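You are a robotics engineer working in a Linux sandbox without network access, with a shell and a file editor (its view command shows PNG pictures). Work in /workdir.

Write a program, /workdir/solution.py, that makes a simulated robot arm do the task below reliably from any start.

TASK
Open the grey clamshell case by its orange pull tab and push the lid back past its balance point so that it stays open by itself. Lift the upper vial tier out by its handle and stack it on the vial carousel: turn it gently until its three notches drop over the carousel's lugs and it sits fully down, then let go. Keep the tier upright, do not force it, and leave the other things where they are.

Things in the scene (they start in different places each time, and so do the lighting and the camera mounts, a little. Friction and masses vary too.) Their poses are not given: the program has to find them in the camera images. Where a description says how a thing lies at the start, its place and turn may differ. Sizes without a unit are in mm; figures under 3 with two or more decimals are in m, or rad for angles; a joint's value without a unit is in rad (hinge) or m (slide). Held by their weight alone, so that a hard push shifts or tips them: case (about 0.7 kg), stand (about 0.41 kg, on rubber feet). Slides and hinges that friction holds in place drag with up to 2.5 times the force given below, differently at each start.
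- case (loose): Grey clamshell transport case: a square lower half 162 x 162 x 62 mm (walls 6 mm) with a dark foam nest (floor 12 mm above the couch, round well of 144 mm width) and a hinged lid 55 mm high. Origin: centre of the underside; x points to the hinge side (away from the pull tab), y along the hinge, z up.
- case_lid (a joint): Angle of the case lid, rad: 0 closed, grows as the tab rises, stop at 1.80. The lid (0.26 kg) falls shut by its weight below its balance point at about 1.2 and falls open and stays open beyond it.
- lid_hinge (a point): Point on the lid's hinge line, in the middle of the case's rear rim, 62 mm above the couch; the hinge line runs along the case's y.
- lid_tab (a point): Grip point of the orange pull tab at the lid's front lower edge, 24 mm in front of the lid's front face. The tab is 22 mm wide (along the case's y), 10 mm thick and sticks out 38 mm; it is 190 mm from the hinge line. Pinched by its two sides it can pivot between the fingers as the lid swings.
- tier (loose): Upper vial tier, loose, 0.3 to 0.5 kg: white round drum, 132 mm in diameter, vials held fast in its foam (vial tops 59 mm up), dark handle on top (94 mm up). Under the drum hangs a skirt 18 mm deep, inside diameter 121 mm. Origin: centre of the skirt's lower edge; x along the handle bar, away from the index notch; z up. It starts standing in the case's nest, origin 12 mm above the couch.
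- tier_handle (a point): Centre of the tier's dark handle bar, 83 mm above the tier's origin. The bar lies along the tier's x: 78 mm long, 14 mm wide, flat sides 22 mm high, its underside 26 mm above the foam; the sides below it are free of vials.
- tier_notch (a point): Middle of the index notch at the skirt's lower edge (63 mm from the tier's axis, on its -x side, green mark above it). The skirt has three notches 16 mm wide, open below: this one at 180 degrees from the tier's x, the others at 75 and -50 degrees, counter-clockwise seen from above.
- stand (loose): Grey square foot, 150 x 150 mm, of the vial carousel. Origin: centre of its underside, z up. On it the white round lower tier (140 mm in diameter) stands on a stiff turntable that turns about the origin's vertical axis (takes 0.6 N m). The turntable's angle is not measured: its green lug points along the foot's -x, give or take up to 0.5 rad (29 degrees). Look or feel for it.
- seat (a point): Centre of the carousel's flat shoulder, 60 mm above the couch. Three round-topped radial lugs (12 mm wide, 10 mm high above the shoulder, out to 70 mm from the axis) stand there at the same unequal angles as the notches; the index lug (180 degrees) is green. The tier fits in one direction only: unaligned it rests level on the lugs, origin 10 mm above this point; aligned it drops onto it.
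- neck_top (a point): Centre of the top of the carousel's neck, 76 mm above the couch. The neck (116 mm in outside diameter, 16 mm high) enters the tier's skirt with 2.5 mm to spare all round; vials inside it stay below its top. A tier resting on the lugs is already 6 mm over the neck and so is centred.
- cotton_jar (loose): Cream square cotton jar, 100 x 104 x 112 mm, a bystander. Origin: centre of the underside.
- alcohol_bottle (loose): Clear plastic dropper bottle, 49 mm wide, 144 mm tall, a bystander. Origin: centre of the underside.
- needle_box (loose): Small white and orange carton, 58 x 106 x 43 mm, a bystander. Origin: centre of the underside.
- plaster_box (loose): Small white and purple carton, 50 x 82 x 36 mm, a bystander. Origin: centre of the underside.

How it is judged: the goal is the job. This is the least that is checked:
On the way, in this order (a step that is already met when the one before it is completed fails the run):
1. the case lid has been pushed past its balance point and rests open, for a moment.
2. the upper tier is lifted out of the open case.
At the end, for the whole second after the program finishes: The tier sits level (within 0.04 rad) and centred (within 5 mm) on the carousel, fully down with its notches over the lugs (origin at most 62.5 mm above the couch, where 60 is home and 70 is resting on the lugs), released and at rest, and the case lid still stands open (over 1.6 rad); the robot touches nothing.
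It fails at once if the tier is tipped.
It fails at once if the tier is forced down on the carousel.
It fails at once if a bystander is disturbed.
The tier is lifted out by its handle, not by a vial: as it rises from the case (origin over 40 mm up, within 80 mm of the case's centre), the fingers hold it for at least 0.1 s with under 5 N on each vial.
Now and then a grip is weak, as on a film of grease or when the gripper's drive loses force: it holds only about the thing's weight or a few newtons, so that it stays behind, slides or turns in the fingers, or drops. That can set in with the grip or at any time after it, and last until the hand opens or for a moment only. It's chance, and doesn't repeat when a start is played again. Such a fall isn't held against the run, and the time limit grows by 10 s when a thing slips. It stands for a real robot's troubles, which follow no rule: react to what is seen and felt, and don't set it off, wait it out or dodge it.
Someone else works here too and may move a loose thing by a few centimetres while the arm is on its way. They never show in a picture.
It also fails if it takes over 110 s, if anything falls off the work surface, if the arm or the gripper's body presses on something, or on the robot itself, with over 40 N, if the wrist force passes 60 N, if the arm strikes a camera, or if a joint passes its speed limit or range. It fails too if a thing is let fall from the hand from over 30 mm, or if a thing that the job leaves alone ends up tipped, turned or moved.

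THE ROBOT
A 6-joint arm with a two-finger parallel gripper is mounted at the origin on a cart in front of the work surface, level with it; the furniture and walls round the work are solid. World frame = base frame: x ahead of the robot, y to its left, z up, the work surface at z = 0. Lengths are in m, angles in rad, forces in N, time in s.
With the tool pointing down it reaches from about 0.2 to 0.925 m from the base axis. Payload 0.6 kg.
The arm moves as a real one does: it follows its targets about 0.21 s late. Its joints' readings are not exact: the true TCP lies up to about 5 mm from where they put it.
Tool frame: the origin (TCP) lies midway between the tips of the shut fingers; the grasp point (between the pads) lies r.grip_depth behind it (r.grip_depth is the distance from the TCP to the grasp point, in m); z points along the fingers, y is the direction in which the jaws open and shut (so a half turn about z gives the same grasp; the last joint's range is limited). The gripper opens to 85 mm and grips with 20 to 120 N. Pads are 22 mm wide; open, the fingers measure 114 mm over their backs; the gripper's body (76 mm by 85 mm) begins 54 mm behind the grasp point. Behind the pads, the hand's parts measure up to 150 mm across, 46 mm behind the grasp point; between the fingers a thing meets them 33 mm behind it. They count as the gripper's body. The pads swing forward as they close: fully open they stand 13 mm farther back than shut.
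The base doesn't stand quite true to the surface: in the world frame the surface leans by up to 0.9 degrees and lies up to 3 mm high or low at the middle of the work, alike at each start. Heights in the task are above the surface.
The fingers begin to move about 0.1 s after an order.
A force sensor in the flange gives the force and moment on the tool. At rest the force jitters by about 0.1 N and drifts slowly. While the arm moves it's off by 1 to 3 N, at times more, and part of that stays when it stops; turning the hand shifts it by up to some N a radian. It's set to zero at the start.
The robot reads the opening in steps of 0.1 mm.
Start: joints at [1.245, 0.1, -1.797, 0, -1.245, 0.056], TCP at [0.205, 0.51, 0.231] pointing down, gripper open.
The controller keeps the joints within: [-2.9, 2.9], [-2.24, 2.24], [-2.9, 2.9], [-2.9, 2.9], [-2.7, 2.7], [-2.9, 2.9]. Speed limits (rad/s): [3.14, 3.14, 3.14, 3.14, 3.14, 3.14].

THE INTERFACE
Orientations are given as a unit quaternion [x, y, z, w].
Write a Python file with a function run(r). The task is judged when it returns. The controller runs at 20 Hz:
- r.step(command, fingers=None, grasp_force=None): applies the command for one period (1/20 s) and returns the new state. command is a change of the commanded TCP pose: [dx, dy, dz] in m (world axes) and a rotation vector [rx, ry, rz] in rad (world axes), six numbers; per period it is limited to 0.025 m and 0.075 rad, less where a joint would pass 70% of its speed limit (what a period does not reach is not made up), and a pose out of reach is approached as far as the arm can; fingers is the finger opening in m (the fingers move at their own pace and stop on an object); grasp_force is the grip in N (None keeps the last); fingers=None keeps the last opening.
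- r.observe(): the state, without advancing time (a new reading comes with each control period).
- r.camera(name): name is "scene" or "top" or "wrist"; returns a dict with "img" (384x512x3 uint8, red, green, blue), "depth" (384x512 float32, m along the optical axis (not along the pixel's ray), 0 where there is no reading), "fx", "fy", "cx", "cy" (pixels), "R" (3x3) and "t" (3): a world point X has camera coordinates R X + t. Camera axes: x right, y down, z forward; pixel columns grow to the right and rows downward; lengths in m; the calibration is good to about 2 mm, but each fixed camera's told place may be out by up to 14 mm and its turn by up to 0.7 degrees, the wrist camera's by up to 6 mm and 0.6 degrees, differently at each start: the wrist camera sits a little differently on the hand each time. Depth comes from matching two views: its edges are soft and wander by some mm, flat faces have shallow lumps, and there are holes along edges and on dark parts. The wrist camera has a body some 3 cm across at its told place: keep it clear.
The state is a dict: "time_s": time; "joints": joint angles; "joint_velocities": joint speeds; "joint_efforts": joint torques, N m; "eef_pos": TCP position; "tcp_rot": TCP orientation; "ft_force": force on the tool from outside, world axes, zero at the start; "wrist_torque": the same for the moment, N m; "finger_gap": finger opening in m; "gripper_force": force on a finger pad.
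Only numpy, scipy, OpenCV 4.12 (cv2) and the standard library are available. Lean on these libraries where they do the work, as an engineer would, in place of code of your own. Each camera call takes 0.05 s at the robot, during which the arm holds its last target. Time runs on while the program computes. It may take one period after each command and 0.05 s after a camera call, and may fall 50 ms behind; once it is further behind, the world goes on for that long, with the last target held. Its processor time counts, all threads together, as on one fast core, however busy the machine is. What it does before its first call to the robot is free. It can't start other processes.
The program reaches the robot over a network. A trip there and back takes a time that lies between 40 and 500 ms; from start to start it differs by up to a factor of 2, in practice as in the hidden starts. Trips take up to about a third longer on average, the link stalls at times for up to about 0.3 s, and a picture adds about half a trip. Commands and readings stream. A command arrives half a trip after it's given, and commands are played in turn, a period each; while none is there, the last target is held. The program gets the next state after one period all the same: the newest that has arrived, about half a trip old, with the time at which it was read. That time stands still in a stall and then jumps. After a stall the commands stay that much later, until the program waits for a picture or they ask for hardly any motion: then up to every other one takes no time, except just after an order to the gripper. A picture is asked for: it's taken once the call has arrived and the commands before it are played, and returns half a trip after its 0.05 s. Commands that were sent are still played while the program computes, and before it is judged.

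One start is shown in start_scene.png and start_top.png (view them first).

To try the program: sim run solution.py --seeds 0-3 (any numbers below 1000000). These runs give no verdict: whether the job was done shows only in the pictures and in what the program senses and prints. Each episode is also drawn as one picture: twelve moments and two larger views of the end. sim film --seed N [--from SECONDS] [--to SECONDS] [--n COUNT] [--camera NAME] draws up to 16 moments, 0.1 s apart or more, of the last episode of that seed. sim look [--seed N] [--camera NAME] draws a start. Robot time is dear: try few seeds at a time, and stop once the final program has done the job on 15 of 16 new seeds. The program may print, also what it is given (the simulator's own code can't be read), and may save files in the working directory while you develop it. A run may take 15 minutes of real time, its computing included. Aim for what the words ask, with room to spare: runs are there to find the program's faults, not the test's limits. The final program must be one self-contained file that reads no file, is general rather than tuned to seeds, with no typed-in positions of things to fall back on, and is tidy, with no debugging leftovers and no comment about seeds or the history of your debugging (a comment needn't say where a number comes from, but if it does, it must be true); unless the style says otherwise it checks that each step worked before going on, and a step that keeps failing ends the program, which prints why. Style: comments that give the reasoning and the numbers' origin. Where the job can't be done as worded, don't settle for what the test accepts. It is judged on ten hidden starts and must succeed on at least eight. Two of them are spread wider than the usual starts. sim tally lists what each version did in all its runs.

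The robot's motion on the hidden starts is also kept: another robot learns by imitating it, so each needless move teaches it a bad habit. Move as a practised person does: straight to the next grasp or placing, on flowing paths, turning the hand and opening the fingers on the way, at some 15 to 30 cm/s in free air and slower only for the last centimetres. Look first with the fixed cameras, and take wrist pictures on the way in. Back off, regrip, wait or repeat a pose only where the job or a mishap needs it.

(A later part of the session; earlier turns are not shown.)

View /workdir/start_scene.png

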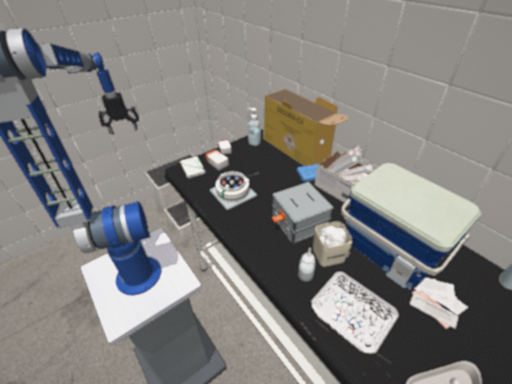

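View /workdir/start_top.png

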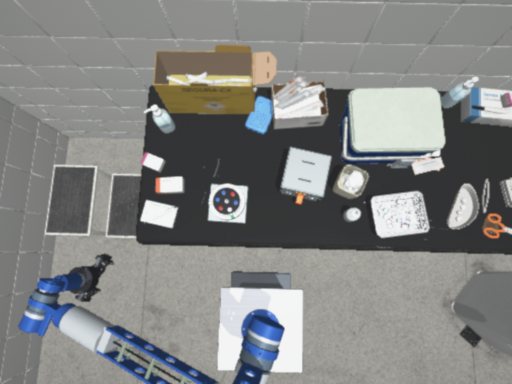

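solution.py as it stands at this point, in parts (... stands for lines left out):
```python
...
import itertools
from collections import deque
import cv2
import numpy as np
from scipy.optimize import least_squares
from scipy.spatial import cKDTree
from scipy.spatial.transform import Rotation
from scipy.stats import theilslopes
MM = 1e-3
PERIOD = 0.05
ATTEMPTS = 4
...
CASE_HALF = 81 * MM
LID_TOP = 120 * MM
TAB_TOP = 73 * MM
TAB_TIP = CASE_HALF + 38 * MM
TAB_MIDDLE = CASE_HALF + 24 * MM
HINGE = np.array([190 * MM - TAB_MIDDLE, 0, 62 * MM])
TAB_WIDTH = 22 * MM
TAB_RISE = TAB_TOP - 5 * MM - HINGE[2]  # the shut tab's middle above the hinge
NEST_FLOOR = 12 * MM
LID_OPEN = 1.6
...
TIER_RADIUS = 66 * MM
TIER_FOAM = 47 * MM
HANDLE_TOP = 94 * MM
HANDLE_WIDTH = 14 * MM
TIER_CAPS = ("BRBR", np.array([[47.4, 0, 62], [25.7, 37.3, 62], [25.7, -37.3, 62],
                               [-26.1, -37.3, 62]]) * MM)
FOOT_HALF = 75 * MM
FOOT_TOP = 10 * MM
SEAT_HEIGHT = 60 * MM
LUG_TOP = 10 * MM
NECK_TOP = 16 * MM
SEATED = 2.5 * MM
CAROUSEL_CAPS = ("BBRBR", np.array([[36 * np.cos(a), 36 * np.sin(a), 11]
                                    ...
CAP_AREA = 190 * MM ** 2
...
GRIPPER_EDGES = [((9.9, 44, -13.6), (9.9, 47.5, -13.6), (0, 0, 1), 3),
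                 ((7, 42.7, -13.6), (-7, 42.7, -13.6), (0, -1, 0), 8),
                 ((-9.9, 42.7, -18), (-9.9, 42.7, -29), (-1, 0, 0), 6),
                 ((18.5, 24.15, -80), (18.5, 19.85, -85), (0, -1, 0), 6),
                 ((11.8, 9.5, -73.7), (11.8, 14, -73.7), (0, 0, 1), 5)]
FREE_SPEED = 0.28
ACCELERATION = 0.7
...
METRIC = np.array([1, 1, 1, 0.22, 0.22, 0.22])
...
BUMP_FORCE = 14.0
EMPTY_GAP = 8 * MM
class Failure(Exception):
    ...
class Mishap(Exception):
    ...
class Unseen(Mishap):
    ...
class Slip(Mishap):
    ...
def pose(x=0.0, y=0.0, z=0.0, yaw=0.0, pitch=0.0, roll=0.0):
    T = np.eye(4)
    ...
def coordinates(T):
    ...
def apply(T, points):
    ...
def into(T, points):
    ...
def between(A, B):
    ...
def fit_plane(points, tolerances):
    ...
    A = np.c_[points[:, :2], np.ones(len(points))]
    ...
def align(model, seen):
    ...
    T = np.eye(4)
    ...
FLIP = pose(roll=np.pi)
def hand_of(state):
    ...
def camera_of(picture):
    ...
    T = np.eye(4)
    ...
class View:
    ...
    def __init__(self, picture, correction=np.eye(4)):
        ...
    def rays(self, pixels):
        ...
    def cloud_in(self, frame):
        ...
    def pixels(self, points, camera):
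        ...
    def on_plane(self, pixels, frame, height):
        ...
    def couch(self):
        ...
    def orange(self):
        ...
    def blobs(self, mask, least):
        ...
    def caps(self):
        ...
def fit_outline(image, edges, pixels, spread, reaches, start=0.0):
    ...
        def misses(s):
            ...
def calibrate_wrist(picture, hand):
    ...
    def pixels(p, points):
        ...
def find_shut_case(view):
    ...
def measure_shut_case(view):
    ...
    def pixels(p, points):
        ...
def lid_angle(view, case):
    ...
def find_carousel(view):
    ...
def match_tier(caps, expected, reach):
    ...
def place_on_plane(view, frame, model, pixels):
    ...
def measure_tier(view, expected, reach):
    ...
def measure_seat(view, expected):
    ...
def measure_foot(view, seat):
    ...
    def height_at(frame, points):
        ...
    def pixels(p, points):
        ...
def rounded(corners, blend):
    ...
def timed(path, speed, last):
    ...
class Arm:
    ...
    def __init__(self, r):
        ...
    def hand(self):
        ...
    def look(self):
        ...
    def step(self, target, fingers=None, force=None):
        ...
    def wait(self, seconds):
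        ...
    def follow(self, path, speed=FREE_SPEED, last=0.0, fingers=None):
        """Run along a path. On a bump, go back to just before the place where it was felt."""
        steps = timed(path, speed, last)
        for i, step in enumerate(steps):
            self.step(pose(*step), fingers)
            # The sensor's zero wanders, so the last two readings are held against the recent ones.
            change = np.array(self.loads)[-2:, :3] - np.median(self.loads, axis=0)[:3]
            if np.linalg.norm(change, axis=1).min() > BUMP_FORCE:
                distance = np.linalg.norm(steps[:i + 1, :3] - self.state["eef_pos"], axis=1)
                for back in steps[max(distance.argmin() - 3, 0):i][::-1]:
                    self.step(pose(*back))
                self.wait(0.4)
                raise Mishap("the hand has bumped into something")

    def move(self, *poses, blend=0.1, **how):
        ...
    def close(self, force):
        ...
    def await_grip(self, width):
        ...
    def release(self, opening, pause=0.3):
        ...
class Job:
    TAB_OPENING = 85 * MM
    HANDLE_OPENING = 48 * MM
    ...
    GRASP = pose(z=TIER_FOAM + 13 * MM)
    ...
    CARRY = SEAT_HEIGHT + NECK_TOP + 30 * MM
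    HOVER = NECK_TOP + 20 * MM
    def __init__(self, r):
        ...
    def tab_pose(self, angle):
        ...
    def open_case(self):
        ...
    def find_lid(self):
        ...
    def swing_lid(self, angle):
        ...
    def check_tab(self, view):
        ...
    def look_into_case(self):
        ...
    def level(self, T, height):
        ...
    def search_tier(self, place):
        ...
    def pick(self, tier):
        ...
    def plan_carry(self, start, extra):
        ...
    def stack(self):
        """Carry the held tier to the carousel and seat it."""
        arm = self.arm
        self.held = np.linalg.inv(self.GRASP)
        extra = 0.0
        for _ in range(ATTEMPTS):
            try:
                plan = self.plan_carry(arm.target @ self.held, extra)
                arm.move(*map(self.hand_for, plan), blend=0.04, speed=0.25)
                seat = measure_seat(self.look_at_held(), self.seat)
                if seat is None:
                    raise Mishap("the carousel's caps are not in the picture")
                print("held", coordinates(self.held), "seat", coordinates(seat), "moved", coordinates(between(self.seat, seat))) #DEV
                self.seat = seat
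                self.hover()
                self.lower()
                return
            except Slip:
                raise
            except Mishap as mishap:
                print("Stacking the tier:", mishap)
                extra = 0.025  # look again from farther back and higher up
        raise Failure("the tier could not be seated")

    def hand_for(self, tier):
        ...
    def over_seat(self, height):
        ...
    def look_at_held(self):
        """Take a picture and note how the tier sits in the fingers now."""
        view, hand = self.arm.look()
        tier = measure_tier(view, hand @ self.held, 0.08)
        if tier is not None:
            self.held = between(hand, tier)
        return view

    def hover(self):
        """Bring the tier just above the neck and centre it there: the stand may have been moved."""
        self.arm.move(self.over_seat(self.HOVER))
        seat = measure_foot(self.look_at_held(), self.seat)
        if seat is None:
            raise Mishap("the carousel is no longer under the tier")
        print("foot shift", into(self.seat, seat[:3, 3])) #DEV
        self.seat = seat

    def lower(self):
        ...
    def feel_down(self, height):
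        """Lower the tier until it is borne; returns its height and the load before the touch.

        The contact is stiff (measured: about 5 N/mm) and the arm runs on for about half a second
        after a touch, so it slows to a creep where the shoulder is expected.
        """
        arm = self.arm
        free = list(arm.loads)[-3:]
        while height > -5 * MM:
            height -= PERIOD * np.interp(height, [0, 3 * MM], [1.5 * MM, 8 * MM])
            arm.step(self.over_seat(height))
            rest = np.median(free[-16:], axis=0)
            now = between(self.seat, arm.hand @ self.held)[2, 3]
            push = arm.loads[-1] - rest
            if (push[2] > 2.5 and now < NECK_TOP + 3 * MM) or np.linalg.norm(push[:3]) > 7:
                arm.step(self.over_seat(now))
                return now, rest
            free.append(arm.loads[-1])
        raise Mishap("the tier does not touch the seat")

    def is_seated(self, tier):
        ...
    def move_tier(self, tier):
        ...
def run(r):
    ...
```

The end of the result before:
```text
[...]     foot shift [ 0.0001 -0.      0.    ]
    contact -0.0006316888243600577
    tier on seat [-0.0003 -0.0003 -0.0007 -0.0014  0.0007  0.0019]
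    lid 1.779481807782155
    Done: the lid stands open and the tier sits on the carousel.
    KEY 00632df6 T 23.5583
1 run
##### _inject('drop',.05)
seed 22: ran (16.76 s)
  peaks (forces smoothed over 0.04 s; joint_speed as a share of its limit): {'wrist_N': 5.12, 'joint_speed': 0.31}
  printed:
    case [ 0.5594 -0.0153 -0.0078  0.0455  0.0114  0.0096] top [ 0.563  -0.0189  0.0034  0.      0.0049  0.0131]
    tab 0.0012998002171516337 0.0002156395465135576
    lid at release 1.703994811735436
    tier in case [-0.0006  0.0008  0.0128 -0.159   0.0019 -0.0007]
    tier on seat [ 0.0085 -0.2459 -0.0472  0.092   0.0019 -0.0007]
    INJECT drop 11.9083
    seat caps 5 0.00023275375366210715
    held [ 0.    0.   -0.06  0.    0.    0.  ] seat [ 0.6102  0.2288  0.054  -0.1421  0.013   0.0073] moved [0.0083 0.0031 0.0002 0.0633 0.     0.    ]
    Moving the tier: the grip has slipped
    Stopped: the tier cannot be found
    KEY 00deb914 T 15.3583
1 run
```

```bash
cd /workdir; python3 - <<'E'
from solution import *
import pickle
np.set_printoptions(precision=3,suppress=True,linewidth=170)
pics,_=pickle.load(open('data/s22.pkl','rb'))
m=calibrate_wrist(pics[1],hand_of(pics[1]['s']))
for p in pics[-2:]: print(View(p,m).caps())
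cv2.imwrite('a.png',np.hstack([x['img'][...,::-1] for x in pics[-3:]]))
E
cp pics/$(ls -t pics | grep _22.png| head -1) b.png
```

View /workdir/a.png

```text
mount [-0.798 -2.684 -0.813  5.182 -1.597 -5.552] 1.0
[('B', array([148.166,  74.611]), array([0.646, 0.223, 0.064])), ('B', array([115.984,  99.523]), array([0.633, 0.257, 0.065])), ('B', array([192.885, 136.743]), array([0.588, 0.2  , 0.065])), ('R', array([187.604,  94.293]), array([0.624, 0.195, 0.064])), ('R', array([123.924, 141.489]), array([0.597, 0.262, 0.065]))]
[('B', array([169.653,  81.503]), array([0.647, 0.224, 0.062])), ('B', array([144.104, 100.688]), array([0.633, 0.257, 0.064])), ('B', array([203.801, 129.875]), array([0.588, 0.2  , 0.063])), ('R', array([200.022,  96.633]), array([0.624, 0.195, 0.064])), ('R', array([149.421, 133.402]), array([0.597, 0.262, 0.065]))]
```

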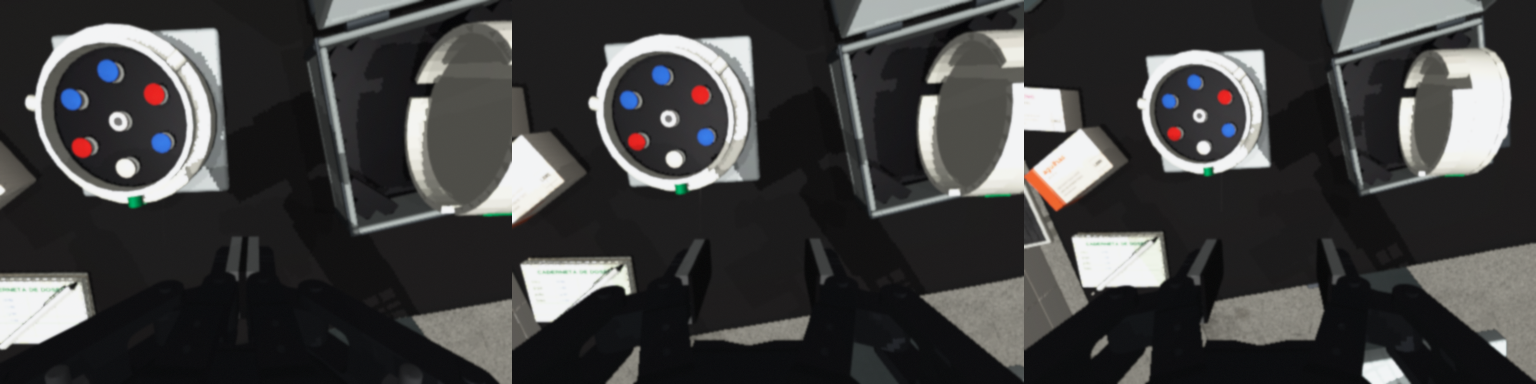

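```bash
cd /workdir; python3 - <<'E'
s=open('solution.py').read()
def rep(a,b):
    global s
    assert a in s,a
    s=s.replace(a,b)
rep('''            free.append(arm.loads[-1])
''','''            # The sensor's zero is followed on the way down, but not while a slow touch builds up.
            if now > 4 * MM:
                free.append(arm.loads[-1])
''')
rep('''        if seat is None:
            raise Mishap("the carousel is no longer under the tier")
        print("foot shift", into(self.seat, seat[:3, 3])) #DEV
        self.seat = seat
''','''        if seat is not None:
            print("foot shift", into(self.seat, seat[:3, 3])) #DEV
            self.seat = seat
        elif not seen_twice:
            raise Unseen("the stand's foot does not show under the tier")
''')
rep("def hover(self):","def hover(self, seen_twice):")
rep('''                self.seat = seat
                self.hover()''','''                seen_twice = np.linalg.norm(into(self.seat, seat[:3, 3])) < 2 * MM
                self.seat = seat
                self.hover(seen_twice)''')
rep('''Mishap("the carousel's caps''','''Unseen("the carousel's caps''')
rep("self.step(pose(*step), fingers)","self.step(pose(*step), None if i else fingers)")
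open('solution_dev.py','w').write(s)
open('solution.py','w').write(''.join(l for l in s.splitlines(True) if '#DEV' not in l))
E
python3 - <<'E'
import pickle,numpy as np
for k in range(23):
    _,log=pickle.load(open(f'/workdir/data/s{k}.pkl','rb')); q=np.array([s['joints'] for s in log]); print(k,q.min(0).round(2),q.max(0).round(2))
E
awk 'length>100{print FILENAME":"FNR": "length}' solution.py; cat solution.py
```

```text
0 [-0.2  -0.31 -2.47 -0.74 -1.46 -0.18] [ 1.25  0.48 -1.32  0.04 -0.37  1.21]
1 [-0.59 -0.59 -2.43 -0.04 -1.44 -1.31] [ 1.25  0.44 -1.39  0.69 -0.55  0.08]
2 [ 0.03 -0.2  -2.35 -0.81 -1.46  0.06] [ 1.25  0.49 -1.3   0.06 -0.53  1.58]
3 [-0.12 -0.45 -2.38 -0.02 -1.49 -0.4 ] [ 1.25  0.54 -1.23  0.28 -0.31  0.51]
4 [ 0.03 -0.19 -2.34 -0.78 -1.49 -0.1 ] [ 1.25  0.54 -1.23  0.06 -0.49  1.46]
5 [-0.22 -0.47 -2.38 -0.02 -1.5  -0.3 ] [ 1.25  0.56 -1.21  0.21 -0.29  0.17]
6 [-0.11 -0.38 -2.5  -0.76 -1.45 -0.51] [ 1.25  0.43 -1.39  0.05 -0.43  1.33]
7 [-0.27 -0.55 -2.44 -0.02 -1.47 -0.29] [ 1.25  0.5  -1.31  0.19 -0.3   0.16]
8 [-0.07 -0.45 -2.57 -0.53 -1.44  0.06] [ 1.25  0.41 -1.42  0.03 -0.29  0.8 ]
9 [-0.14 -0.45 -2.41 -0.01 -1.47 -0.47] [ 1.25  0.5  -1.29  0.32 -0.31  0.73]
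10 [-0.   -0.45 -2.5  -0.44 -1.46  0.03] [ 1.25  0.47 -1.33  0.02 -0.28  0.66]
11 [-0.11 -0.31 -2.44 -0.81 -1.44  0.06] [ 1.25  0.42 -1.4   0.06 -0.51  1.54]
12 [-0.09 -0.41 -2.42 -0.27 -1.5   0.06] [ 1.25  0.56 -1.22  0.02 -0.26  0.72]
13 [-0.02 -0.47 -2.52 -0.36 -1.46  0.06] [ 1.25  0.45 -1.36  0.02 -0.28  0.7 ]
14 [-0.35 -0.42 -2.32 -0.02 -1.51 -1.02] [ 1.25  0.6  -1.16  0.6  -0.44  0.07]
15 [-0.59 -0.63 -2.43 -0.61 -1.44 -1.21] [ 1.25  0.43 -1.4   0.67 -0.51  0.75]
16 [-0.21 -0.46 -2.35 -0.02 -1.51 -0.29] [ 1.25  0.59 -1.17  0.21 -0.29  0.18]
17 [-0.26 -0.3  -2.4  -0.64 -1.51 -0.76] [ 1.25  0.58 -1.19  0.04 -0.33  1.  ]
18 [-0.03 -0.4  -2.5  -0.62 -1.55 -0.16] [ 1.25  0.54 -1.25  0.03 -0.3   0.94]
19 [-0.04 -0.44 -2.52 -0.75 -1.44  0.06] [ 1.25  0.43 -1.39  0.05 -0.34  1.29]
20 [-0.24 -0.48 -2.37 -0.06 -1.49 -0.54] [ 1.25  0.55 -1.23  0.36 -0.33  0.5 ]
21 [-0.16 -0.26 -2.43 -0.8  -1.46  0.06] [ 1.25  0.47 -1.34  0.06 -0.47  1.45]
22 [ 0.   -0.5  -2.49 -0.03 -1.45 -0.13] [ 1.25  0.46 -1.36  0.1  -0.28  0.54]
solution.py:164: 103
solution.py:165: 101
solution.py:289: 101
solution.py:318: 103
solution.py:323: 101
solution.py:333: 111
solution.py:370: 101
solution.py:379: 103
solution.py:390: 110
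solution.py:393: 105
solution.py:454: 101
solution.py:560: 102
solution.py:566: 118
solution.py:681: 101
solution.py:770: 101
"""Open the clamshell case, lift the vial tier out and stack it on the carousel.

The top camera gives the rough layout. The wrist camera, calibrated at the start against the
gripper's own outline, gives each pose just before it is needed. The last picture shows the held
tier and the carousel together, so errors of camera and arm largely cancel where the fit is tight.

Poses are 4x4 matrices in the world frame. The "hand" frame is the tool frame turned half round its
x axis: origin at the TCP, z up when the fingers point down, x towards the wrist camera.
Sizes come from the task description unless they are marked as measured.
"""
import itertools
from collections import deque

import cv2
import numpy as np
from scipy.optimize import least_squares
from scipy.spatial import cKDTree
from scipy.spatial.transform import Rotation
from scipy.stats import theilslopes

MM = 1e-3
PERIOD = 0.05
ATTEMPTS = 4

# Case, in its own frame. The heights of the two top faces are measured in wrist depth pictures.
CASE_HALF = 81 * MM
LID_TOP = 120 * MM
TAB_TOP = 73 * MM
TAB_TIP = CASE_HALF + 38 * MM
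TAB_MIDDLE = CASE_HALF + 24 * MM
HINGE = np.array([190 * MM - TAB_MIDDLE, 0, 62 * MM])
TAB_WIDTH = 22 * MM
TAB_RISE = TAB_TOP - 5 * MM - HINGE[2]  # the shut tab's middle above the hinge
NEST_FLOOR = 12 * MM
LID_OPEN = 1.6

# Tier and carousel, in their own frames. The tier's foam, the foot's top and all vial caps are
# measured in wrist pictures. The white caps are left out: they do not stand out by colour.
TIER_RADIUS = 66 * MM
TIER_FOAM = 47 * MM
HANDLE_TOP = 94 * MM
HANDLE_WIDTH = 14 * MM
TIER_CAPS = ("BRBR", np.array([[47.4, 0, 62], [25.7, 37.3, 62], [25.7, -37.3, 62],
                               [-26.1, -37.3, 62]]) * MM)
FOOT_HALF = 75 * MM
FOOT_TOP = 10 * MM
SEAT_HEIGHT = 60 * MM
LUG_TOP = 10 * MM
NECK_TOP = 16 * MM
SEATED = 2.5 * MM
CAROUSEL_CAPS = ("BBRBR", np.array([[36 * np.cos(a), 36 * np.sin(a), 11]
                                    for a in np.radians([0, 60, 120, 240, 300])]) * MM)
CAP_AREA = 190 * MM ** 2

# Edges of the open gripper that the wrist camera sees against the floor, measured by a joint fit
# to several start pictures: (from, to, direction to the background, samples), in mm in the tool
# frame, for the +y half. The first three are the pad's, the others lie nearer the lens, at the
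# palm: two depths tell a shift of the camera from a turn.
GRIPPER_EDGES = [((9.9, 44, -13.6), (9.9, 47.5, -13.6), (0, 0, 1), 3),
                 ((7, 42.7, -13.6), (-7, 42.7, -13.6), (0, -1, 0), 8),
                 ((-9.9, 42.7, -18), (-9.9, 42.7, -29), (-1, 0, 0), 6),
                 ((18.5, 24.15, -80), (18.5, 19.85, -85), (0, -1, 0), 6),
                 ((11.8, 9.5, -73.7), (11.8, 14, -73.7), (0, 0, 1), 5)]

FREE_SPEED = 0.28
ACCELERATION = 0.7
# Paths count 1 rad as 0.22 m, so at full speed the hand turns below the 1.5 rad/s allowed.
METRIC = np.array([1, 1, 1, 0.22, 0.22, 0.22])
# Taking up the tier or the lid changes the force reading by up to about 10 N; a bump shows more.
BUMP_FORCE = 14.0
EMPTY_GAP = 8 * MM


class Failure(Exception):
    """The job cannot go on."""


class Mishap(Exception):
    """A step went wrong in a way that another try may mend."""


class Unseen(Mishap):
    """A thing is not in the picture where it should be."""


class Slip(Mishap):
    """The fingers have lost what they held."""


# ---------------------------------------------------------------- geometry

def pose(x=0.0, y=0.0, z=0.0, yaw=0.0, pitch=0.0, roll=0.0):
    T = np.eye(4)
    T[:3, :3] = Rotation.from_euler("ZYX", [yaw, pitch, roll]).as_matrix()
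    T[:3, 3] = x, y, z
    return T


def coordinates(T):
    """The six numbers that pose() takes."""
    return np.r_[T[:3, 3], Rotation.from_matrix(T[:3, :3]).as_euler("ZYX")]


def apply(T, points):
    return np.asarray(points) @ T[:3, :3].T + T[:3, 3]


def into(T, points):
    """World points expressed in the frame T."""
    return (np.asarray(points) - T[:3, 3]) @ T[:3, :3]


def between(A, B):
    """The pose B expressed in the frame A."""
    return np.linalg.inv(A) @ B


def fit_plane(points, tolerances):
    """A frame whose x-y plane fits the points, outliers being dropped round by round."""
    A = np.c_[points[:, :2], np.ones(len(points))]
    plane = np.array([0, 0, np.median(points[:, 2])])
    for tolerance in tolerances:
        near = abs(A @ plane - points[:, 2]) < tolerance
        plane = np.linalg.lstsq(A[near], points[near, 2], rcond=None)[0]
    return pose(z=plane[2], pitch=-np.arctan(plane[0]), roll=np.arctan(plane[1]))


def align(model, seen):
    """The rigid motion that best lays the model points on the seen ones."""
    turn = Rotation.align_vectors(seen - seen.mean(0), model - model.mean(0))[0]
    T = np.eye(4)
    T[:3, :3] = turn.as_matrix()
    T[:3, 3] = seen.mean(0) - turn.apply(model.mean(0))
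    return T


FLIP = pose(roll=np.pi)


def hand_of(state):
    tool = pose(*state["eef_pos"])
    tool[:3, :3] = Rotation.from_quat(state["tcp_rot"]).as_matrix()
    return tool @ FLIP


# ---------------------------------------------------------------- seeing

def camera_of(picture):
    """The camera's pose as it is told."""
    T = np.eye(4)
    T[:3, :3], T[:3, 3] = picture["R"], picture["t"]
    return np.linalg.inv(T)


class View:
    """A picture with its camera pose, its point cloud and the couch plane seen in it."""

    def __init__(self, picture, correction=np.eye(4)):
        self.rgb = picture["img"].astype(np.float32)
        self.focal = np.array([picture["fx"], picture["fy"]])
        self.centre = np.array([picture["cx"], picture["cy"]])
        self.camera = camera_of(picture) @ correction
        self.depth = np.where(picture["depth"] > 0, picture["depth"], np.nan)
        across = ((np.arange(self.depth.shape[1]) - self.centre[0]) / self.focal[0]).astype(np.float32)
        down = ((np.arange(self.depth.shape[0]) - self.centre[1]) / self.focal[1]).astype(np.float32)
        local = cv2.merge([across * self.depth, down[:, None] * self.depth, self.depth])
        self.cloud = cv2.transform(local, self.camera[:3])

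    def rays(self, pixels):
        flat = (pixels - self.centre) / self.focal
        return np.concatenate([flat, np.ones_like(flat[..., :1])], -1)

    def cloud_in(self, frame):
        return cv2.transform(self.cloud, np.linalg.inv(frame)[:3])

    def pixels(self, points, camera):
        local = into(camera, points)
        return local[:, :2] / local[:, 2:] * self.focal + self.centre

    def on_plane(self, pixels, frame, height):
        """Where the pixels' rays meet the plane z = height of a frame, in that frame."""
        camera = between(frame, self.camera)
        rays = self.rays(pixels) @ camera[:3, :3].T
        return camera[:3, 3] + rays * (height - camera[2, 3]) / rays[:, 2:]

    def couch(self):
        """The work surface: the dark points near z = 0 (the cart's top is white)."""
        points, colours = self.cloud[::3, ::3], self.rgb[::3, ::3]
        points = points[(abs(points[..., 2]) < 0.04) & (colours.max(-1) < 100)]
        if len(points) < 300:
            raise Unseen("the couch is not in view")
        return fit_plane(points, np.array([20, 10, 5, 3]) * MM)

    def orange(self):
        red, green, blue = cv2.split(self.rgb)
        return (red > 1.25 * green + 5) & (green > 1.1 * blue)

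    def blobs(self, mask, least):
        """(centroid, pixel rows and columns) of each connected patch of the mask."""
        count, labels, stats, centroids = cv2.connectedComponentsWithStats(mask.astype(np.uint8))
        for i in range(1, count):
            left, top, width, height, area = stats[i]
            if area >= least:
                rows, columns = np.nonzero(labels[top:top + height, left:left + width] == i)
                yield centroids[i], (rows + top, columns + left)

    def caps(self):
        """(colour, pixel, point) of each wholly visible red or blue vial cap.

        Colour ratios are used since the hand throws hard shadows. A partly hidden cap would give
        a wrong centre, so each must have about a cap's area.
        """
        red, green, blue = cv2.split(self.rgb)
        masks = {"B": (blue - red > 0.22 * (blue + red + 25)) & (blue > green + 6),
                 "R": red - np.maximum(green, blue) > 0.3 * (red + green + 25)}
        found = []
        for colour, mask in masks.items():
            for pixel, patch in self.blobs(mask, 40):
                depths = self.depth[patch]
                if np.isfinite(depths).sum() < 10:
                    continue
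                depth = np.nanmedian(depths)
                point = apply(self.camera, self.rays(pixel) * depth)
                slant = depth / (self.camera[2, 3] - point[2])
                area = len(depths) * depth ** 2 / self.focal.prod() * slant
                if 0.72 < area / CAP_AREA < 1.5:
                    found.append((colour, pixel, point))
        return found


def fit_outline(image, edges, pixels, spread, reaches, start=0.0):
    """Fit straight model edges to the steps in an image; returns (parameters, share matched).

    edges holds (from, to, direction to the brighter side, samples). pixels(p, points) projects
    model points for the parameters p, which lie within about `spread` of zero. Each round seeks
    the strongest step within `reach` pixels across each edge.
    """
    points = np.vstack([np.linspace(a, b, n) for a, b, _, n in edges])
    along = np.vstack([[np.subtract(b, a)] * n for a, b, _, n in edges])
    brighter = np.vstack([[side] * n for _, _, side, n in edges])
    image = np.ascontiguousarray(image)
    rows = np.arange(len(points))
    scaled = start / spread
    for reach in reaches:
        p = scaled * spread
        at = pixels(p, points)
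        normal = (pixels(p, points + 0.01 * along) - at)[:, ::-1] * [1, -1]
        normal *= (normal * (pixels(p, points + 0.1 * MM * brighter) - at)).sum(1, keepdims=True)
        normal /= np.linalg.norm(normal, axis=1, keepdims=True)
        offsets = np.arange(-reach - 1, reach + 1.25, 0.5)
        lines = (at[:, None] + offsets[:, None] * normal[:, None]).astype(np.float32)
        profile = cv2.remap(image, lines, None, cv2.INTER_CUBIC, borderMode=cv2.BORDER_REPLICATE)
        steps = profile[:, 4:] - profile[:, :-4]
        k = steps.argmax(1).clip(1, steps.shape[1] - 2)
        before, peak, after = steps[rows, k - 1], steps[rows, k], steps[rows, k + 1]
        vertex = np.clip(0.5 * (before - after) / (before - 2 * peak + after - 1e-3), -1, 1)
        found = at + (offsets[k + 2] + 0.5 * vertex)[:, None] * normal
        clear = (peak > 8) & (at > 0).all(1) & (at < image.shape[::-1]).all(1)

        def misses(s):
            return ((pixels(s * spread, points) - found) * normal).sum(1) * clear

        # An edge is located to about 0.3 pixels; the second part is the prior.
        scaled = least_squares(lambda s: np.r_[misses(s) / 0.3, s], scaled, loss="soft_l1",
                               ftol=1e-3, max_nfev=20).x
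    return scaled * spread, np.mean(clear & (abs(misses(scaled)) < 1))


def calibrate_wrist(picture, hand):
    """The wrist camera's true pose in the frame of its told one, from the gripper's outline."""
    view = View(picture)
    tool = between(view.camera, hand @ FLIP)
    edges = [(np.multiply(a, half) * MM, np.multiply(b, half) * MM, np.multiply(side, half), n)
             for a, b, side, n in GRIPPER_EDGES for half in ([1, 1, 1], [1, -1, 1])]

    def pixels(p, points):
        return view.pixels(apply(tool, points), pose(*p))

    # The pads first: being farther from the lens, they are shifted half as far as the palm.
    spread = np.array([3 * MM] * 3 + [0.005] * 3)
    p, _ = fit_outline(view.rgb[..., 1], edges[:6], pixels, spread, (22, 10, 4))
    p, matched = fit_outline(view.rgb[..., 1], edges, pixels, spread, (10, 3, 2), p)
    if matched < 0.7:
        raise Failure("the wrist camera does not see the gripper's outline")
    return pose(*p)


def find_shut_case(view):
    """The shut case's pose to a few mm, or None: an orange patch with the lid's square behind it."""
    couch = view.couch()
    cloud = view.cloud_in(couch)
    orange = view.orange() & (abs(cloud[..., 2] - TAB_TOP) < 0.025)
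    orange = cv2.morphologyEx(orange.astype(np.uint8), cv2.MORPH_CLOSE, np.ones((3, 3)))
    # Places on the couch are complex numbers here. One point per 4 mm cell makes a count an area,
    # whichever camera it is.
    cell = 4 * MM
    tops = cloud[abs(cloud[..., 2] - LID_TOP) < 0.012][:, :2]
    tops = np.unique(np.round(tops / cell) @ [1, 1j]) * cell
    turns = np.exp(1j * np.arange(-np.pi, np.pi, 0.05))
    best, found = 0.2 * (2 * CASE_HALF / cell) ** 2, None
    for _, patch in view.blobs(orange, 10):
        tab = np.nanmedian(cloud[patch], 0)[:2] @ [1, 1j]
        local = (tops[abs(tops - tab) < 0.23] - tab) / turns[:, None] - TAB_MIDDLE
< truncated lines 342-642 >
... > 4 * MM:
            raise Mishap(f"the fingers have closed to {self.state['finger_gap'] / MM:.0f} mm, "
                         f"not to {width / MM:.0f} mm")
        self.holding = True
        # The arm is at rest now: take up the small standing offset between target and reading.
        self.target = self.hand

    def release(self, opening, pause=0.3):
        """Open the fingers. Orders are played in turn, so a move may follow once they are clear."""
        self.holding = False
        self.step(self.target, opening)
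        self.wait(pause)


# ---------------------------------------------------------------- the job

class Job:
    TAB_OPENING = 85 * MM
    HANDLE_OPENING = 48 * MM
    # Fingertips 13 mm above the foam: the whole bar lies on the pads and can slide far before it
    # is lost.
    GRASP = pose(z=TIER_FOAM + 13 * MM)
    # Heights of the tier's skirt, above the couch when carried and above the seat for the last
    # look. Both leave room over the neck for a tier that slides down in the fingers.
    CARRY = SEAT_HEIGHT + NECK_TOP + 30 * MM
    HOVER = NECK_TOP + 20 * MM

    def __init__(self, r):
        top = View(r.camera("top"))
        self.case = find_shut_case(top)
        if self.case is None:
            raise Failure("the case is not in the top picture")
        self.seat = find_carousel(top)
        # What stands tall enough to be in the carried tier's way, the case apart.
        points = top.cloud[::2, ::2].reshape(-1, 3)
        local = into(self.case, points)
        self.tall = points[(local[:, 2] > self.CARRY - 0.018) & (local[:, 2] < 0.45)
                           & (abs(local[:, :2]).max(1) > CASE_HALF + 0.012)
                           & (np.hypot(local[:, 0], local[:, 1]) < 0.6)]
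        self.top_case = self.case
        self.held = None  # the tier's pose in the hand's frame
        self.arm = Arm(r)

    # ------------------------------------------------------------ the lid

    def tab_pose(self, angle):
        """The hand's pose when it holds the tab with the lid at this angle.

        The tab pivots 13 mm from the fingertips and 26 mm from the lid's face, which keeps the
        pads' corners off that face. The hand starts leaning back so that its body clears the lid.
        The pivot's friction acts on the case across the lid: upwards at first, where the case's
        weight takes it, but sideways later, where it would drag the case. So from about 1.1 rad on
        the hand turns with the lid.
        """
        pitch = -0.5 + 0.12 * np.logaddexp(0, (angle - 1.1) / 0.12)
        radius = 0.192 - 1.5 * MM * np.sin(angle) ** 2
        pivot = apply(pose(*HINGE, pitch=angle), [-radius, 0, TAB_RISE])
        return self.case @ pose(*pivot, pitch=pitch) @ pose(z=-13 * MM)

    def open_case(self):
        """Open the lid and return the pose of the tier that then shows."""
        angle = 0.0
        for _ in range(ATTEMPTS):
            try:
                if angle < LID_OPEN:
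                    self.swing_lid(angle)
                return self.look_into_case()
            except Mishap as mishap:
                print("Opening the case:", mishap)
                self.arm.release(self.TAB_OPENING)
                # A lid lost well short of its balance point at 1.2 rad has simply fallen shut.
                x, _, z = into(self.case, self.arm.target[:3, 3]) - HINGE
                shut = np.arctan2(z, -x) < 0.9 and not isinstance(mishap, Unseen)
                angle = 0.0 if shut else self.find_lid()
        raise Failure("the case could not be opened")

    def find_lid(self):
        """Look from above the tab's circle: the lid may be shut, open, or stuck near its balance."""
        self.arm.move(self.level(self.arm.target, 0.3), self.case @ pose(0.03, 0, 0.3), blend=0.04)
        view = self.arm.look()[0]
        angle = lid_angle(view, self.case)
        if angle > 0.5:
            return angle
        shut = find_shut_case(view)
        if shut is not None:
            self.case = shut
        return 0.0

    def swing_lid(self, angle):
        """Pinch the tab of the lid, which stands at this angle, and lead it open."""
        arm = self.arm
        if angle == 0:
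            # High enough to clear the lid even if the rough pose is some centimetres out.
            vantage = self.case @ pose(-0.135, 0, 0.14, pitch=-0.4)
            via = [vantage @ pose(z=0.05)] if arm.target[2, 3] > 0.19 else []
            arm.move(*via, vantage, blend=0.25)
            self.case = measure_shut_case(arm.look()[0])
        grasp = self.tab_pose(angle)
        arm.move(grasp @ pose(z=0.04), grasp, last=0.012)
        arm.close(20)  # the least grip, so that the tab pivots easily
        if angle == 0:
            self.check_tab(arm.look()[0])
        arm.await_grip(TAB_WIDTH)
        # Let go just short of the stop at 1.8 rad: the lid settles the rest by itself.
        swing = [coordinates(self.tab_pose(a)) for a in np.linspace(angle, 1.72, 60)]
        arm.follow(np.array(swing), speed=0.22, last=0.01)
        arm.wait(0.2)
        # The picture takes about as long as the fingers need to open.
        arm.release(self.HANDLE_OPENING, pause=0)
        angle = lid_angle(arm.look()[0], self.case)
        if angle < LID_OPEN:
            raise Mishap("the lid has stayed behind")

    def check_tab(self, view):
        """The swing needs the hinge where it was seen: the tab must not have moved since."""
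        cloud = view.cloud_in(self.case)
        tab = cloud[view.orange() & (abs(cloud[..., 2] - TAB_TOP) < 4 * MM)]
        if len(tab) < 50:
            raise Mishap("the tab is not between the fingers")
        low, high = np.percentile(tab, [3, 97], axis=0)
        if np.hypot(low[0] + TAB_TIP, (low[1] + high[1]) / 2) > 7 * MM:
            raise Mishap("the case has moved")

    def look_into_case(self):
        """Move from the tab to just above the handle and find the tier."""
        nest = self.case @ pose(z=NEST_FLOOR)
        height = into(self.case, self.arm.target[:3, 3])[2]
        self.arm.move(self.case @ pose(0.03, 0, height), nest @ pose(z=HANDLE_TOP + 0.04),
                      fingers=self.HANDLE_OPENING)
        tier = measure_tier(self.arm.look()[0], nest, 0.12)
        if tier is None:
            raise Unseen("the tier does not show")
        return tier

    # ------------------------------------------------------------ the tier

    def level(self, T, height):
        """The pose T stood upright at a height above the couch."""
        x, y, _, yaw, _, _ = coordinates(between(self.case, T))
        return self.case @ pose(x, y, height, yaw)

    def search_tier(self, place):
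        """Find a tier that is not where it should be, from well above the place it was lost."""
        for height in (0.22, 0.3):
            vantage = self.level(place, height)
            self.arm.move(self.level(self.arm.target, height), vantage, blend=0.03)
            tier = measure_tier(self.arm.look()[0], self.level(place, NEST_FLOOR), 0.25)
            if tier is not None:
                return tier
        raise Failure("the tier cannot be found")

    def pick(self, tier):
        grasp = tier @ self.GRASP
        self.arm.move(grasp @ pose(z=0.055), grasp, blend=0.04, last=0.01)
        self.arm.wait(0.05)
        self.arm.close(30)
        self.arm.await_grip(HANDLE_WIDTH)

    def plan_carry(self, start, extra):
        """Tier poses from above `start` to a place from which the camera sees the carousel.

        The held tier hides from the camera a disc centred 33 mm behind the tier's axis, 96 mm in
        radius at the height of the carousel's caps. With the carousel's centre 120 mm from that of
        the disc, at least three coloured caps show. Of such places, ahead or to either side, take
        the one with the shortest way that keeps clear of the lid and of tall things.
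        """
        lid = [(x, y, 0) for x in (HINGE[0], 0.13, 0.18) for y in np.linspace(-1, 1, 17) * CASE_HALF]
        obstacles = cKDTree(np.vstack([self.tall, apply(self.case, lid)])[:, :2])
        above = self.level(start, self.CARRY + extra + 0.005)
        best, plan = np.inf, None
        for bearing, bow in itertools.product(np.linspace(-0.75, 0.75, 7), (0, 0.03, 0.06, 0.1)):
            ahead = (0.12 + extra) * np.array([np.cos(bearing), np.sin(bearing)]) - [0.033, 0]
            vantage = self.level(self.seat @ pose(*-ahead), self.CARRY + extra)
            middle = pose(*(coordinates(above) + coordinates(vantage)) / 2)
            middle[:3, 3] -= bow * self.case[:3, 0]
            corners = np.array([T[:2, 3] for T in (above, middle, vantage, self.seat)])
            way = np.vstack([np.linspace(a, b, 8) for a, b in zip(corners, corners[1:])])
            room = obstacles.query(way)[0] - TIER_RADIUS
            cost = np.linalg.norm(np.diff(corners, axis=0), axis=1).sum()
            cost += 2 * np.maximum(0.03 - room, 0).sum()
            if cost < best:
                best, plan = cost, (above, middle, vantage)
        return plan

    def stack(self):
        """Carry the held tier to the carousel and seat it."""
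        arm = self.arm
        self.held = np.linalg.inv(self.GRASP)
        extra = 0.0
        for _ in range(ATTEMPTS):
            try:
                plan = self.plan_carry(arm.target @ self.held, extra)
                arm.move(*map(self.hand_for, plan), blend=0.04, speed=0.25)
                seat = measure_seat(self.look_at_held(), self.seat)
                if seat is None:
                    raise Unseen("the carousel's caps are not in the picture")
                seen_twice = np.linalg.norm(into(self.seat, seat[:3, 3])) < 2 * MM
                self.seat = seat
                self.hover(seen_twice)
                self.lower()
                return
            except Slip:
                raise
            except Mishap as mishap:
                print("Stacking the tier:", mishap)
                extra = 0.025  # look again from farther back and higher up
        raise Failure("the tier could not be seated")

    def hand_for(self, tier):
        return tier @ np.linalg.inv(self.held)

    def over_seat(self, height):
        return self.hand_for(self.seat @ pose(z=height))

    def look_at_held(self):
        """Take a picture and note how the tier sits in the fingers now."""
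        view, hand = self.arm.look()
        tier = measure_tier(view, hand @ self.held, 0.08)
        if tier is not None:
            self.held = between(hand, tier)
        return view

    def hover(self, seen_twice):
        """Bring the tier just above the neck and centre it there: the stand may have been moved."""
        self.arm.move(self.over_seat(self.HOVER))
        seat = measure_foot(self.look_at_held(), self.seat)
        if seat is not None:
            self.seat = seat
        elif not seen_twice:
            raise Unseen("the stand's foot does not show under the tier")

    def lower(self):
        """Feel the tier down onto the shoulder, turning it if a lug stops it."""
        arm = self.arm
        height = NECK_TOP + 5 * MM
        arm.move(self.over_seat(height + 0.01), self.over_seat(height), speed=0.1, last=0.004)
        for _ in range(ATTEMPTS + 1):
            height, rest = self.feel_down(height)
            if height < SEATED:
                return
            # Stopped short. Ease off; the reading of the push is still on its way.
            arm.step(self.over_seat(height + 2 * MM))
            arm.wait(0.4)
            twist = (max(list(arm.loads)[-10:], key=lambda load: load[2]) - rest)[5]
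            before = self.held[2, 3]
            self.look_at_held()
            slid = self.held[2, 3] - before
            if abs(slid) > 2 * MM:
                height = max(height + slid, 0)
            elif height < LUG_TOP + 2 * MM and abs(twist) > 0.04:
                # A lug's round top twists the tier towards the notch; give way to that.
                self.seat = self.seat @ pose(yaw=0.035 * np.sign(twist))
            else:
                break
            height += 2 * MM
            arm.move(self.over_seat(height))
        raise Mishap(f"the tier has stopped {height / MM:.0f} mm above the seat")

    def feel_down(self, height):
        """Lower the tier until it is borne; returns its height and the load before the touch.

        The contact is stiff (measured: about 5 N/mm) and the arm runs on for about half a second
        after a touch, so it slows to a creep where the shoulder is expected.
        """
        arm = self.arm
        free = list(arm.loads)[-3:]
        while height > -5 * MM:
            height -= PERIOD * np.interp(height, [0, 3 * MM], [1.5 * MM, 8 * MM])
            arm.step(self.over_seat(height))
            rest = np.median(free[-16:], axis=0)
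            now = between(self.seat, arm.hand @ self.held)[2, 3]
            push = arm.loads[-1] - rest
            if (push[2] > 2.5 and now < NECK_TOP + 3 * MM) or np.linalg.norm(push[:3]) > 7:
                arm.step(self.over_seat(now))
                return now, rest
            # The sensor's zero is followed on the way down, but not while a slow touch builds up.
            if now > 4 * MM:
                free.append(arm.loads[-1])
        raise Mishap("the tier does not touch the seat")

    def is_seated(self, tier):
        x, y, z, _, pitch, roll = coordinates(between(self.seat, tier))
        return np.hypot(x, y) < 5 * MM and abs(z) < SEATED and np.hypot(pitch, roll) < 0.04

    def move_tier(self, tier):
        arm = self.arm
        # The top camera's error is much the same at the case, now seen close, and elsewhere.
        shift = pose(*(self.case - self.top_case)[:3, 3])
        self.seat, self.tall = self.level(shift @ self.seat, SEAT_HEIGHT), apply(shift, self.tall)
        place = tier
        for _ in range(ATTEMPTS):
            if tier is None:
                tier = self.search_tier(place)
            if self.is_seated(tier):
                return
            try:
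                self.pick(tier)
                self.stack()
                arm.release(self.HANDLE_OPENING)
                arm.move(arm.target @ pose(z=0.075))
                tier, place = measure_tier(arm.look()[0], self.seat, 0.12), self.seat
            except Mishap as mishap:
                print("Moving the tier:", mishap)
                tier, place = None, arm.hand
                arm.release(self.HANDLE_OPENING)
        if not self.is_seated(self.search_tier(place) if tier is None else tier):
            raise Failure("the tier does not sit on the carousel")


def run(r):
    try:
        job = Job(r)
        job.move_tier(job.open_case())
        if lid_angle(View(r.camera("top")), job.top_case) < LID_OPEN:
            raise Failure("the lid is not seen to stand open at the end")
        print("Done: the lid stands open and the tier sits on the carousel.")
    except (Failure, Mishap) as reason:
        print("Stopped:", reason)
```

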